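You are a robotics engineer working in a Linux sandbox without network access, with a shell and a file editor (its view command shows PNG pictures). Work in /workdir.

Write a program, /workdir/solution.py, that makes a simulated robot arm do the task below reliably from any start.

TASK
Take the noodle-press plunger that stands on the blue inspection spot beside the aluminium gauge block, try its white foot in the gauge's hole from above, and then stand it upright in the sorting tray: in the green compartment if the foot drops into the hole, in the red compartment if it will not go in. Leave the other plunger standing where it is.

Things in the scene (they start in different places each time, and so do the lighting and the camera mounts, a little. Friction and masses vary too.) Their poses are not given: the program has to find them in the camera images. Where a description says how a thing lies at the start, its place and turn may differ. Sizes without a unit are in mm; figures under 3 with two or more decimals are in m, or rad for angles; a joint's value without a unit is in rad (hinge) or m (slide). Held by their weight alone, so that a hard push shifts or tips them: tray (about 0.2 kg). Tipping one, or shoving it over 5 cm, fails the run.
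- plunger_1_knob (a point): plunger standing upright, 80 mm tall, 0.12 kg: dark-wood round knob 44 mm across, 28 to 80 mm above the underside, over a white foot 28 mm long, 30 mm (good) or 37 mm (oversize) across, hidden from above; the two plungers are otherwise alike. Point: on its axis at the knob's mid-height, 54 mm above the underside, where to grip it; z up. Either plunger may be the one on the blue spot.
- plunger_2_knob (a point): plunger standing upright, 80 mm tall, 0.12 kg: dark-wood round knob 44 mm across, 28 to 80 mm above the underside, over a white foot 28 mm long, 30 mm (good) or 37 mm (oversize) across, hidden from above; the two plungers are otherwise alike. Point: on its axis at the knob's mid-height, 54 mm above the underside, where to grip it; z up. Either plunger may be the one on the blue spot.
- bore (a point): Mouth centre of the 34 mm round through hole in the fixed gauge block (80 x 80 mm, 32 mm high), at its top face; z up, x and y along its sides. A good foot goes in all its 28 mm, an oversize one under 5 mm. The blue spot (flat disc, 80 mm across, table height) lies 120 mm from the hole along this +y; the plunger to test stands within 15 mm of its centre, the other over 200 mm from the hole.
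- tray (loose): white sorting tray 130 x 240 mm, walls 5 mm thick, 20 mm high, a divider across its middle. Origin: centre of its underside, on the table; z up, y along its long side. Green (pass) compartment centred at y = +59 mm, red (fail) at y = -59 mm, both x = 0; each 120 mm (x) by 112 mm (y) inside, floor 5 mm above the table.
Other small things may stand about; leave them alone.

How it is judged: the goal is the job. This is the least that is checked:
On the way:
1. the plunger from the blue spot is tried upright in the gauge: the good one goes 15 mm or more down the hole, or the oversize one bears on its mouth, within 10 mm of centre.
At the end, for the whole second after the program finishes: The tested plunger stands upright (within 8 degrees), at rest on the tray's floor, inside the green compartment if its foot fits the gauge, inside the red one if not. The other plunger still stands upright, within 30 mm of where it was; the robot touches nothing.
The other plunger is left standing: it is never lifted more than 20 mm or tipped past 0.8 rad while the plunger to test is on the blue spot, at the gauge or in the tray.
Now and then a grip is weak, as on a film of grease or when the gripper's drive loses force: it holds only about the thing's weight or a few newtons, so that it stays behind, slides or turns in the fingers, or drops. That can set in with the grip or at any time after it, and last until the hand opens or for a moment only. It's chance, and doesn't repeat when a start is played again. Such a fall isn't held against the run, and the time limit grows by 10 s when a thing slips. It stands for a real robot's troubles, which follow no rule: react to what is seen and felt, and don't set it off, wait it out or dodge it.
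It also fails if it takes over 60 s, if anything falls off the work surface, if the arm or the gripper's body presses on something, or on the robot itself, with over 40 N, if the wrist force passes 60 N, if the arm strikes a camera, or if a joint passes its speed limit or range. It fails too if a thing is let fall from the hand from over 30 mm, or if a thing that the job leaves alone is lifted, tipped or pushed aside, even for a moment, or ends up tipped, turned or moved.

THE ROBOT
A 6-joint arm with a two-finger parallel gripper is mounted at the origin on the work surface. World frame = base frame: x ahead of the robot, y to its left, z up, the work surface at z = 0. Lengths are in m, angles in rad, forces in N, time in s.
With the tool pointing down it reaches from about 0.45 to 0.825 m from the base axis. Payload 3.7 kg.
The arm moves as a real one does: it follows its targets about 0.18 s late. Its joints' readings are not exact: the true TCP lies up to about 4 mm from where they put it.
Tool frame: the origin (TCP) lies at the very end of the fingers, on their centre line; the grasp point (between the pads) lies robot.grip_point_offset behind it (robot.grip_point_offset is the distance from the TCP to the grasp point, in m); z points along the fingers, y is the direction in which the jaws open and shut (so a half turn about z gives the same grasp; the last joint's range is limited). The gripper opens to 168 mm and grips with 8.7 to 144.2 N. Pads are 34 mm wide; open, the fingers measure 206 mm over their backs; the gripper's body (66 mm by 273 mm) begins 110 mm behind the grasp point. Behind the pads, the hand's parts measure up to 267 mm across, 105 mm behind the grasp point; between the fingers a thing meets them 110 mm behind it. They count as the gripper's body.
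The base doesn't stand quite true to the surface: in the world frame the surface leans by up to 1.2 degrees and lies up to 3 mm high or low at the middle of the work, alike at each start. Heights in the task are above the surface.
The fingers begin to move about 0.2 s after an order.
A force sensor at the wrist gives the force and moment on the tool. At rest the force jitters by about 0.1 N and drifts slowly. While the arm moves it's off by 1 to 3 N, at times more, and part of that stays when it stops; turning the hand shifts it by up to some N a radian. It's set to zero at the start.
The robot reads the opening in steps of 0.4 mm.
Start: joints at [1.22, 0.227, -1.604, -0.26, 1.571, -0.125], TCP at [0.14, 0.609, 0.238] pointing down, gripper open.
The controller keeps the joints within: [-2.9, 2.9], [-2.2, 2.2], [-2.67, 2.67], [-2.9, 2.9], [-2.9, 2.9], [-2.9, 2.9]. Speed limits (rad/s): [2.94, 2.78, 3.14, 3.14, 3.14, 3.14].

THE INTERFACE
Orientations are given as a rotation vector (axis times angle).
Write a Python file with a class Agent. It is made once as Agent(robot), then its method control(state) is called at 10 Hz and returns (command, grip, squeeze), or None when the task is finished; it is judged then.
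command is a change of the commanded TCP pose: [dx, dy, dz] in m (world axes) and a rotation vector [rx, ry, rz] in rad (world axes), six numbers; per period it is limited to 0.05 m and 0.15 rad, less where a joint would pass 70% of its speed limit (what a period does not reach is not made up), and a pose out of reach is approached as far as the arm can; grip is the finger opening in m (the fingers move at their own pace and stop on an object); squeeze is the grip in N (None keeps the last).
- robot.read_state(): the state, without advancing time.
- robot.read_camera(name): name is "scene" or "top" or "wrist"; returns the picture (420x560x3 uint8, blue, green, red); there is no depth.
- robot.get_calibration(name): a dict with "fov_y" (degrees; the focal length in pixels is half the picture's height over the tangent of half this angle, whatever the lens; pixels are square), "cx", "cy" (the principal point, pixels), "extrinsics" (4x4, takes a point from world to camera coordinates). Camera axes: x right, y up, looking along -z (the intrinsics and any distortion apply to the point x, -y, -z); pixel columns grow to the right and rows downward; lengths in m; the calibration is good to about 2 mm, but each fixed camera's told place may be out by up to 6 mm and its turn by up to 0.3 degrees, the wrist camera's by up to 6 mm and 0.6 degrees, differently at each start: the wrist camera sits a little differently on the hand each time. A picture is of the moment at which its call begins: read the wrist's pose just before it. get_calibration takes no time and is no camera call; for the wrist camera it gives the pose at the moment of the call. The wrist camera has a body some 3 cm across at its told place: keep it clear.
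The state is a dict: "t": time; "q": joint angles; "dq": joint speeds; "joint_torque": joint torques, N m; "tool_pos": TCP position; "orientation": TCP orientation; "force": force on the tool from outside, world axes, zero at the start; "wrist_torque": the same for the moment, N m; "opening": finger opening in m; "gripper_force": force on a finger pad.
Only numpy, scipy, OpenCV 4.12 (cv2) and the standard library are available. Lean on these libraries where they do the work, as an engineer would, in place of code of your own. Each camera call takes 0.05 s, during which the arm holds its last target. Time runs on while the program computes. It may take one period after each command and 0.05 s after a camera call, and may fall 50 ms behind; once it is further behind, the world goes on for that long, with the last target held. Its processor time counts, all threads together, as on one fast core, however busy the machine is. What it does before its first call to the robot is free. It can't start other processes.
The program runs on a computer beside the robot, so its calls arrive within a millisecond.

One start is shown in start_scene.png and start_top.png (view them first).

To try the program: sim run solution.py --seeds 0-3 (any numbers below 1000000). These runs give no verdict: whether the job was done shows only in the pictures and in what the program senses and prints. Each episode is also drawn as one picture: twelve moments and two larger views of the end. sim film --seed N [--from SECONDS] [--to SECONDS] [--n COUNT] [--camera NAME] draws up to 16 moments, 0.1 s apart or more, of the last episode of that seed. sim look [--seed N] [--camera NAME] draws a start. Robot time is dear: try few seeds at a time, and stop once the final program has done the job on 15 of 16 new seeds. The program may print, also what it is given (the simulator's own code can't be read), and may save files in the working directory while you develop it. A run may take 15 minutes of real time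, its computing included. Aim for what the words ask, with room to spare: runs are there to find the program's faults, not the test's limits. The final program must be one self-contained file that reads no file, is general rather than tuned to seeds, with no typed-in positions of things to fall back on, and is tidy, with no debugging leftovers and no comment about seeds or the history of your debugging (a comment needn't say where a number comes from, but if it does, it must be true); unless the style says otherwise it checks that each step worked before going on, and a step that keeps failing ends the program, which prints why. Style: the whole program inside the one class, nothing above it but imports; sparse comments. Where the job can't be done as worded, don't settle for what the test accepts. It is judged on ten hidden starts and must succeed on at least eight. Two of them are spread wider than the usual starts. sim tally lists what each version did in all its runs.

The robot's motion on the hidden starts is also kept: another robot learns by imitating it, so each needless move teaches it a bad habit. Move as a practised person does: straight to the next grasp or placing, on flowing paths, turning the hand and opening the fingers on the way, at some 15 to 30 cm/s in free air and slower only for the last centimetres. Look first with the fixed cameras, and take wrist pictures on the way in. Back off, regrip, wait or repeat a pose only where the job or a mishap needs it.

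View /workdir/start_scene.png

View /workdir/start_top.png

```bash
cd /workdir; ls -la; sim --help; sim run --help; sim look --help; sim film --help; nproc; python3 -V
```

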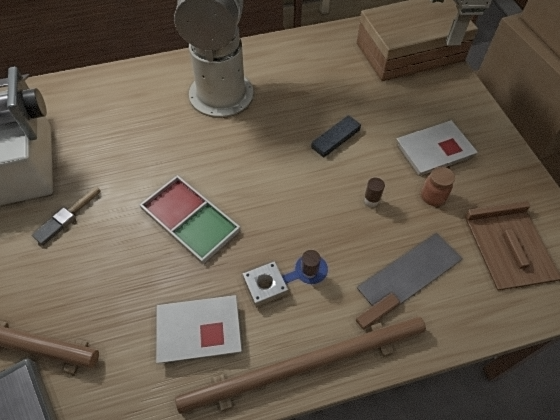

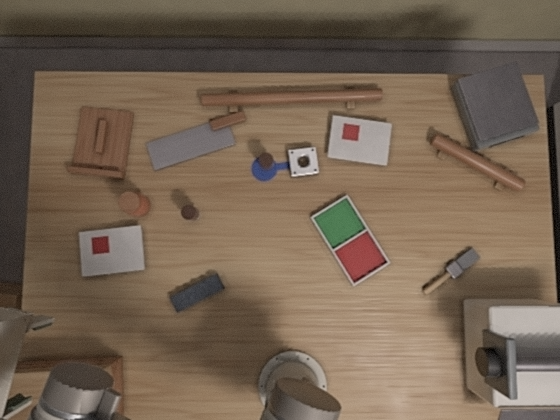

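```text
total 656
drwxr-xr-x  3 agent agent   4096 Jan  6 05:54 .
drwxr-xr-x 23 root  root    4096 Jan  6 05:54 ..
drwxr-xr-x  2 agent agent   4096 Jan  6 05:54 pics
-rw-r--r--  1 agent agent 332062 Jan  1  1970 start_scene.png
-rw-r--r--  1 agent agent 323329 Jan  1  1970 start_top.png
usage: sim [-h] {run,look,film,tally} ...

positional arguments:
  {run,look,film,tally}

options:
  -h, --help            show this help message and exit
usage: sim run [-h] [--seeds SEEDS] [--film] program

positional arguments:
  program

options:
  -h, --help     show this help message and exit
  --seeds SEEDS
  --film
usage: sim look [-h] [--seed SEED] [--camera CAMERA]

options:
  -h, --help       show this help message and exit
  --seed SEED
  --camera CAMERA
usage: sim film [-h] [--seed SEED] [--from START] [--to STOP] [--n N]
                [--camera CAMERA]

options:
  -h, --help       show this help message and exit
  --seed SEED
  --from START
  --to STOP
  --n N
  --camera CAMERA
4
Python 3.13.15
```

```bash
cd /workdir; for s in 0 1 2; do sim look --seed $s; done; sim look --seed 0 --camera wrist; ls -la pics; sim tally; python3 -c "import cv2,scipy;print(cv2.__version__,scipy.__version__)"
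```

```text
picture: /workdir/pics/look_1.png
picture: /workdir/pics/look_2.png
picture: /workdir/pics/look_3.png
picture: /workdir/pics/look_4.png
total 1252
drwxr-xr-x 2 agent agent   4096 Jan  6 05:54 .
drwxr-xr-x 3 agent agent   4096 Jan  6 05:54 ..
-rw-r--r-- 1 agent agent 326661 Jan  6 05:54 look_1.png
-rw-r--r-- 1 agent agent 335170 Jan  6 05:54 look_2.png
-rw-r--r-- 1 agent agent 330211 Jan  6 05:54 look_3.png
-rw-r--r-- 1 agent agent 276574 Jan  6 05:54 look_4.png
no runs yet
4.12.0 1.16.1
```

View /workdir/pics/look_1.png

View /workdir/pics/look_2.png

View /workdir/pics/look_3.png

View /workdir/pics/look_4.png

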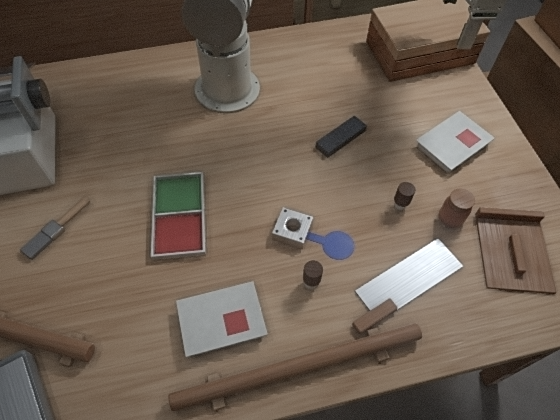

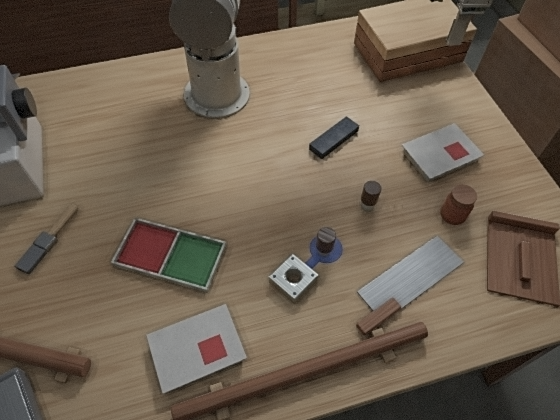

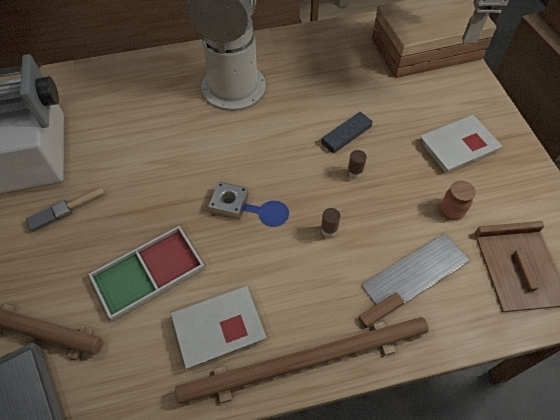

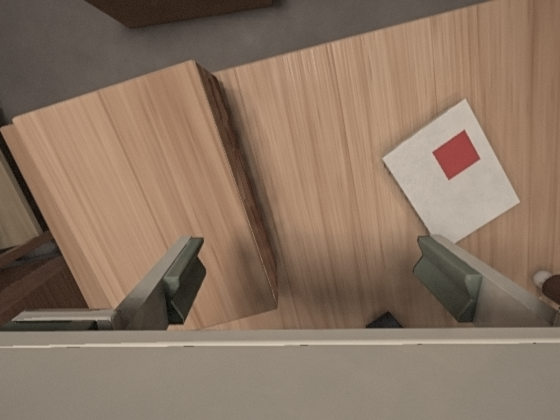

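```bash
cd /workdir; mkdir -p dev; cat > dev/cap.py <<'E'
import numpy as np, cv2, pickle, os, time
class Agent:
    def __init__(s, robot):
        s.r=robot; s.n=0; s.d={}
    def control(s, st):
        s.n+=1
        if s.n in (1,5):
            d={'state':st}
            for c in ('scene','top','wrist'):
                d[c]=(s.r.get_calibration(c), s.r.read_camera(c))
            s.d[s.n]=d
        if s.n==5:
            k=len([f for f in os.listdir('/workdir/dev') if f.startswith('cap_')])
            pickle.dump(s.d,open('/workdir/dev/cap_%d_%d.pkl'%(k,os.getpid()),'wb'))
            print(k,os.getpid(),st, s.r.grip_point_offset, [a for a in dir(s.r) if a[0]!='_'])
            for c in ('scene','top','wrist'): print(c,s.d[1][c][0])
            return None
        return np.zeros(6),0.168,None
E
sim run dev/cap.py --seeds 0-2; ls dev pics
```

```text
seed 0: ran (2.0 s)
  peaks (forces smoothed over 0.04 s; joint_speed as a share of its limit): {'wrist_N': 0.04, 'joint_speed': 0.0}
  printed:
    1 1122 {'t': 0.55, 'q': array([ 1.21990074,  0.22660503, -1.60495615, -0.2595269 ,  1.57080579,
           -0.12509672]), 'dq': array([ 0.00044387,  0.00106953, -0.00093885, -0.00133958, -0.00044033,
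            0.0003476 ]), 'joint_torque': array([-2.35166973e-01, -5.04993108e+01,  3.35422172e+01, -8.73460704e+00,
           -3.88159379e-02, -2.53923554e-02]), 'tool_pos': array([0.13975635, 0.60872734, 0.23796902]), 'orientation': array([ 2.45706793e+00,  1.95663529e+00, -1.66782998e-03]), 'force': array([-0.06432038, -0.22738108, -0.05317392]), 'wrist_torque': array([0.0024424 , 0.00240572, 0.00895962]), 'gripper_force': 0.0, 'opening': 0.167926} 0.0115 ['IKError', 'get_calibration', 'grip_point_offset', 'read_camera', 'read_state']
    scene {'fov_y': 47.518224566942166, 'cx': 276.56193397381327, 'cy': 211.49588087904002, 'extrinsics': array([[ 0.2353181 ,  0.9716952 ,  0.0208284 , -0.15413489],
           [-0.82551197,  0.18851366,  0.53197048,  0.36779912],
           [ 0.51298672, -0.14237638,  0.8465067 , -1.4705959 ],
           [ 0.        ,  0.        ,  0.        ,  1.        ]])}
    top {'fov_y': 55.087308399985794, 'cx': 284.17883784951954, 'cy': 214.5815238311229, 'extrinsics': array([[-0.00736876, -0.99985155, -0.01557491,  0.02735377],
           [ 0.99629076, -0.00867612,  0.08561213, -0.50791988],
           [-0.08573455, -0.01488628,  0.9962068 , -1.15785577],
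           [ 0.        ,  0.        ,  0.        ,  1.        ]])}
    wrist {'fov_y': 70.33001426283126, 'cx': 277.48104465046526, 'cy': 210.14672017606816, 'extrinsics': array([[ 9.74350171e-01, -2.25036872e-01, -3.87272154e-04,
             2.60424892e-02],
           [ 2.15178324e-01,  9.32166300e-01, -2.91143055e-01,
            -5.59150654e-01],
           [ 6.58789243e-02,  2.83591953e-01,  9.56679451e-01,
            -6.49722884e-01],
           [ 0.00000000e+00,  0.00000000e+00,  0.00000000e+00,
             1.00000000e+00]])}
seed 1: ran (2.0 s)
  peaks (forces smoothed over 0.04 s; joint_speed as a share of its limit): {'wrist_N': 0.04, 'joint_speed': 0.0}
  printed:
    2 1126 {'t': 0.55, 'q': array([ 1.21990208,  0.22659875, -1.60495731, -0.25952542,  1.57080722,
           -0.12510142]), 'dq': array([-0.00124961,  0.00112267, -0.00060055, -0.00011322,  0.00050125,
           -0.00109009]), 'joint_torque': array([-2.17980705e-01, -5.05091030e+01,  3.34929303e+01, -8.71489698e+00,
           -7.55236412e-02,  1.08293446e-02]), 'tool_pos': array([0.13975496, 0.60872723, 0.23797194]), 'orientation': array([ 2.45706445e+00,  1.95664465e+00, -1.66411626e-03]), 'force': array([-0.04993679, -0.00309702,  0.23571992]), 'wrist_torque': array([-0.0041669 ,  0.01480837, -0.0014049 ]), 'gripper_force': 0.0, 'opening': 0.167926} 0.0115 ['IKError', 'get_calibration', 'grip_point_offset', 'read_camera', 'read_state']
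    scene {'fov_y': 47.518224566942166, 'cx': 276.56193397381327, 'cy': 211.49588087904002, 'extrinsics': array([[ 0.27778913,  0.96037198,  0.02277835, -0.18407159],
           [-0.80566002,  0.21999308,  0.55001362,  0.35917708],
           [ 0.52320659, -0.17113941,  0.834845  , -1.44580825],
           [ 0.        ,  0.        ,  0.        ,  1.        ]])}
    top {'fov_y': 55.087308399985794, 'cx': 284.17883784951954, 'cy': 214.5815238311229, 'extrinsics': array([[-0.02014149, -0.99959084, -0.02030924,  0.04849487],
           [ 0.99524018, -0.02198279,  0.09494067, -0.50302609],
           [-0.09534828, -0.01830033,  0.99527574, -1.17548125],
           [ 0.        ,  0.        ,  0.        ,  1.        ]])}
    wrist {'fov_y': 70.33001426283126, 'cx': 277.48104465046526, 'cy': 210.14672017606816, 'extrinsics': array([[ 9.74350171e-01, -2.25036872e-01, -3.87272154e-04,
             2.60361904e-02],
           [ 2.15178324e-01,  9.32166300e-01, -2.91143055e-01,
            -5.59149264e-01],
           [ 6.58789243e-02,  2.83591953e-01,  9.56679451e-01,
            -6.49725724e-01],
           [ 0.00000000e+00,  0.00000000e+00,  0.00000000e+00,
             1.00000000e+00]])}
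seed 2: ran (2.0 s)
  peaks (forces smoothed over 0.04 s; joint_speed as a share of its limit): {'wrist_N': 0.04, 'joint_speed': 0.0}
  printed:
    0 1128 {'t': 0.55, 'q': array([ 1.21990571,  0.22660423, -1.60495944, -0.25952591,  1.57079909,
           -0.12510367]), 'dq': array([ 0.00018116,  0.00032868, -0.00074576, -0.00020266,  0.00037107,
           -0.00044431]), 'joint_torque': array([-2.00568832e-01, -5.04862416e+01,  3.35829432e+01, -8.76678164e+00,
           -5.73905516e-02, -7.00904216e-03]), 'tool_pos': array([0.13975477, 0.60872585, 0.23796749]), 'orientation': array([ 2.45705037e+00,  1.95664524e+00, -1.66702144e-03]), 'force': array([-0.00221814, -0.1106639 ,  0.12178546]), 'wrist_torque': array([-0.00592507,  0.02173493, -0.00419013]), 'gripper_force': 0.0, 'opening': 0.167926} 0.0115 ['IKError', 'get_calibration', 'grip_point_offset', 'read_camera', 'read_state']
    scene {'fov_y': 47.518224566942166, 'cx': 276.56193397381327, 'cy': 211.49588087904002, 'extrinsics': array([[ 0.22714156,  0.97384151,  0.00627873, -0.1401251 ],
           [-0.82391874,  0.18872793,  0.53435913,  0.38580935],
           [ 0.51919613, -0.12654833,  0.84523423, -1.47121714],
           [ 0.        ,  0.        ,  0.        ,  1.        ]])}
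    top {'fov_y': 55.087308399985794, 'cx': 284.17883784951954, 'cy': 214.5815238311229, 'extrinsics': array([[ 0.01462245, -0.99985805,  0.00837094,  0.01664872],
           [ 0.99575743,  0.0153221 ,  0.09073244, -0.51085402],
           [-0.09084782,  0.00700869,  0.99584012, -1.18295244],
           [ 0.        ,  0.        ,  0.        ,  1.        ]])}
    wrist {'fov_y': 70.33001426283126, 'cx': 277.48104465046526, 'cy': 210.14672017606816, 'extrinsics': array([[ 9.74350171e-01, -2.25036872e-01, -3.87272154e-04,
             2.60263011e-02],
           [ 2.15178324e-01,  9.32166300e-01, -2.91143055e-01,
            -5.59147089e-01],
           [ 6.58789243e-02,  2.83591953e-01,  9.56679451e-01,
            -6.49730081e-01],
           [ 0.00000000e+00,  0.00000000e+00,  0.00000000e+00,
             1.00000000e+00]])}
seed 0 drawn, picture: /workdir/pics/film_3_0.png
seed 1 drawn, picture: /workdir/pics/film_3_1.png
seed 2 drawn, picture: /workdir/pics/film_3_2.png
3 run
dev:
cap.py
cap_0_1128.pkl
cap_1_1122.pkl
cap_2_1126.pkl

pics:
film_3_0.png
film_3_1.png
film_3_2.png
look_1.png
look_2.png
look_3.png
look_4.png
```

```bash
cd /workdir; python3 -c "
import pickle,cv2,numpy as np
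rows=[]
for f in ['cap_1_1122','cap_2_1126','cap_0_1128']:
    d=pickle.load(open('dev/'+f+'.pkl','rb'))
    rows.append(np.hstack([d[1]['scene'][1],d[1]['top'][1],d[5]['top'][1]]))
cv2.imwrite('dev/v.png',np.vstack(rows))"
```

View /workdir/dev/v.png

View /workdir/pics/film_3_0.png

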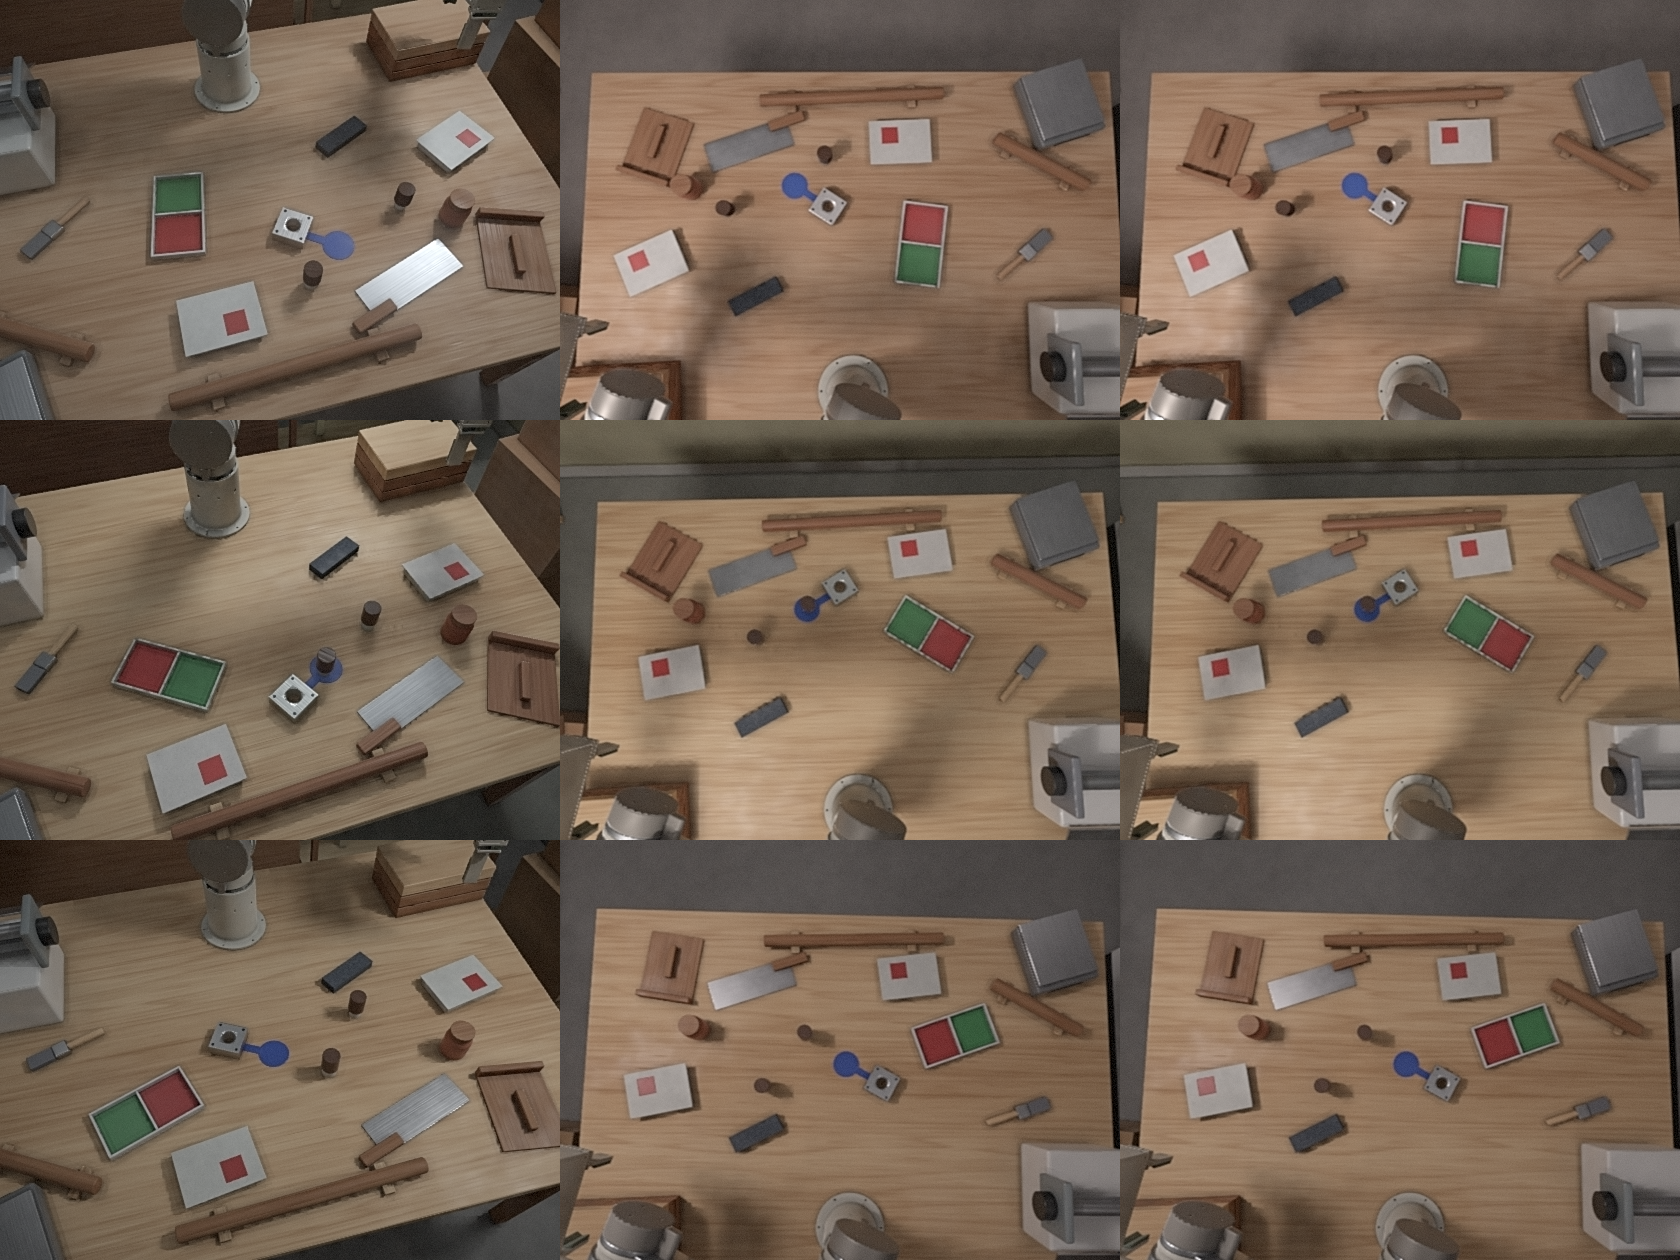

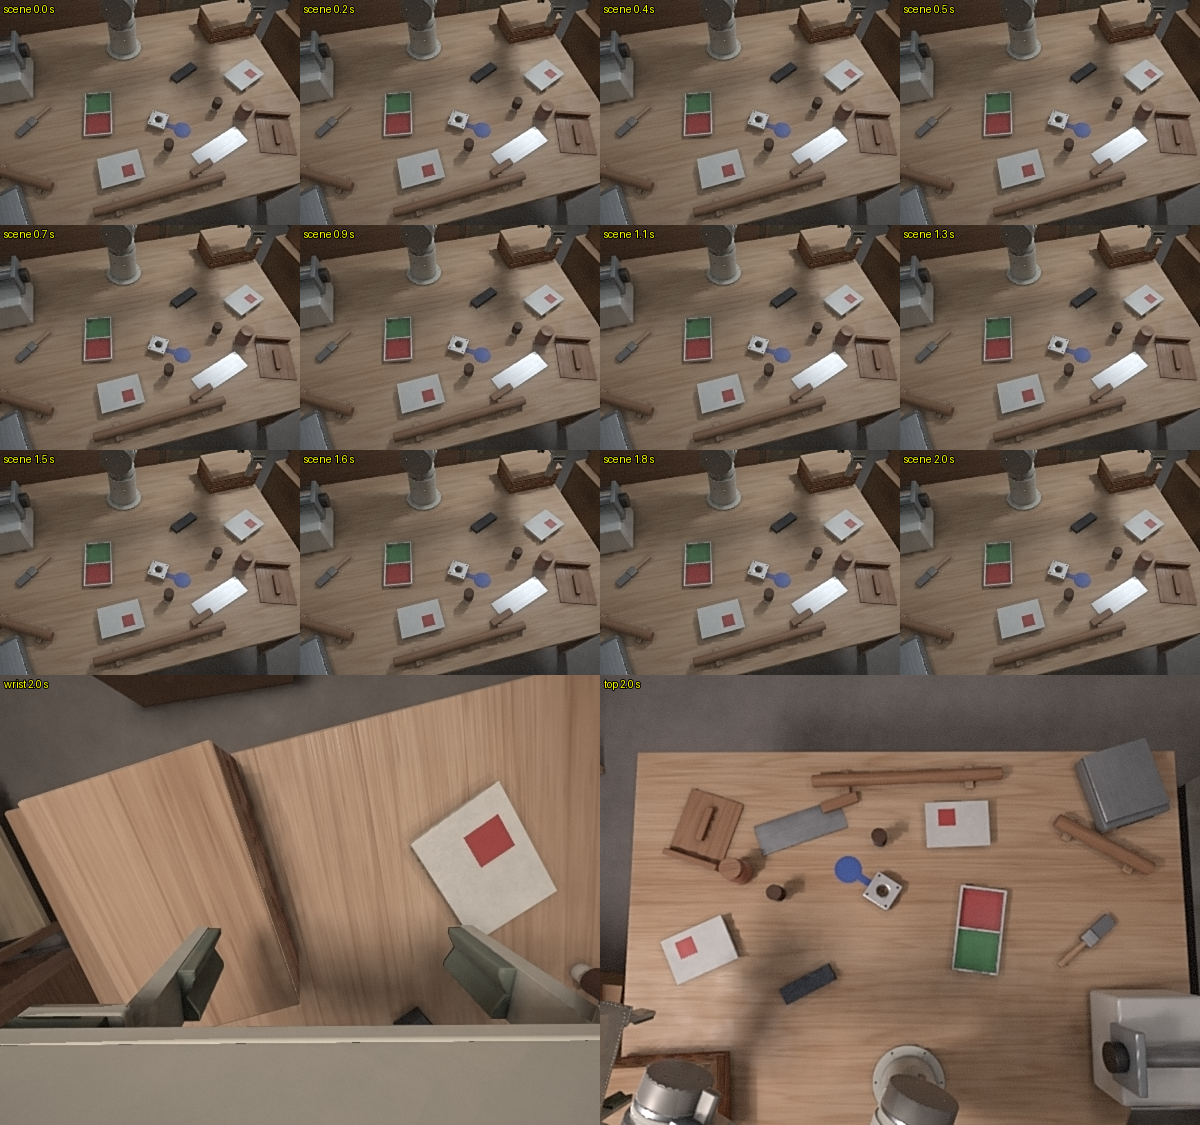

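```bash
cd /workdir; mkdir -p dev/looks; time (for s in $(seq 0 39); do p=$(sim look --seed $s --camera top | awk '{print $2}'); mv $p dev/looks/top_$s.png; done); python3 -c "
import cv2,numpy as np
for k in range(2):
  T=[]
  for s in range(20*k,20*k+20):
    im=cv2.imread('dev/looks/top_%d.png'%s)[90:330,110:470].copy()
    cv2.putText(im,str(s),(5,20),0,0.7,(0,255,255),2);T.append(im)
  cv2.imwrite('dev/v%d.png'%k,np.vstack([np.hstack(T[i:i+4]) for i in range(0,20,4)]))
"
```

View /workdir/dev/v0.png

View /workdir/dev/v1.png

```text

real	1m37.340s
user	0m2.144s
sys	0m0.622s
```

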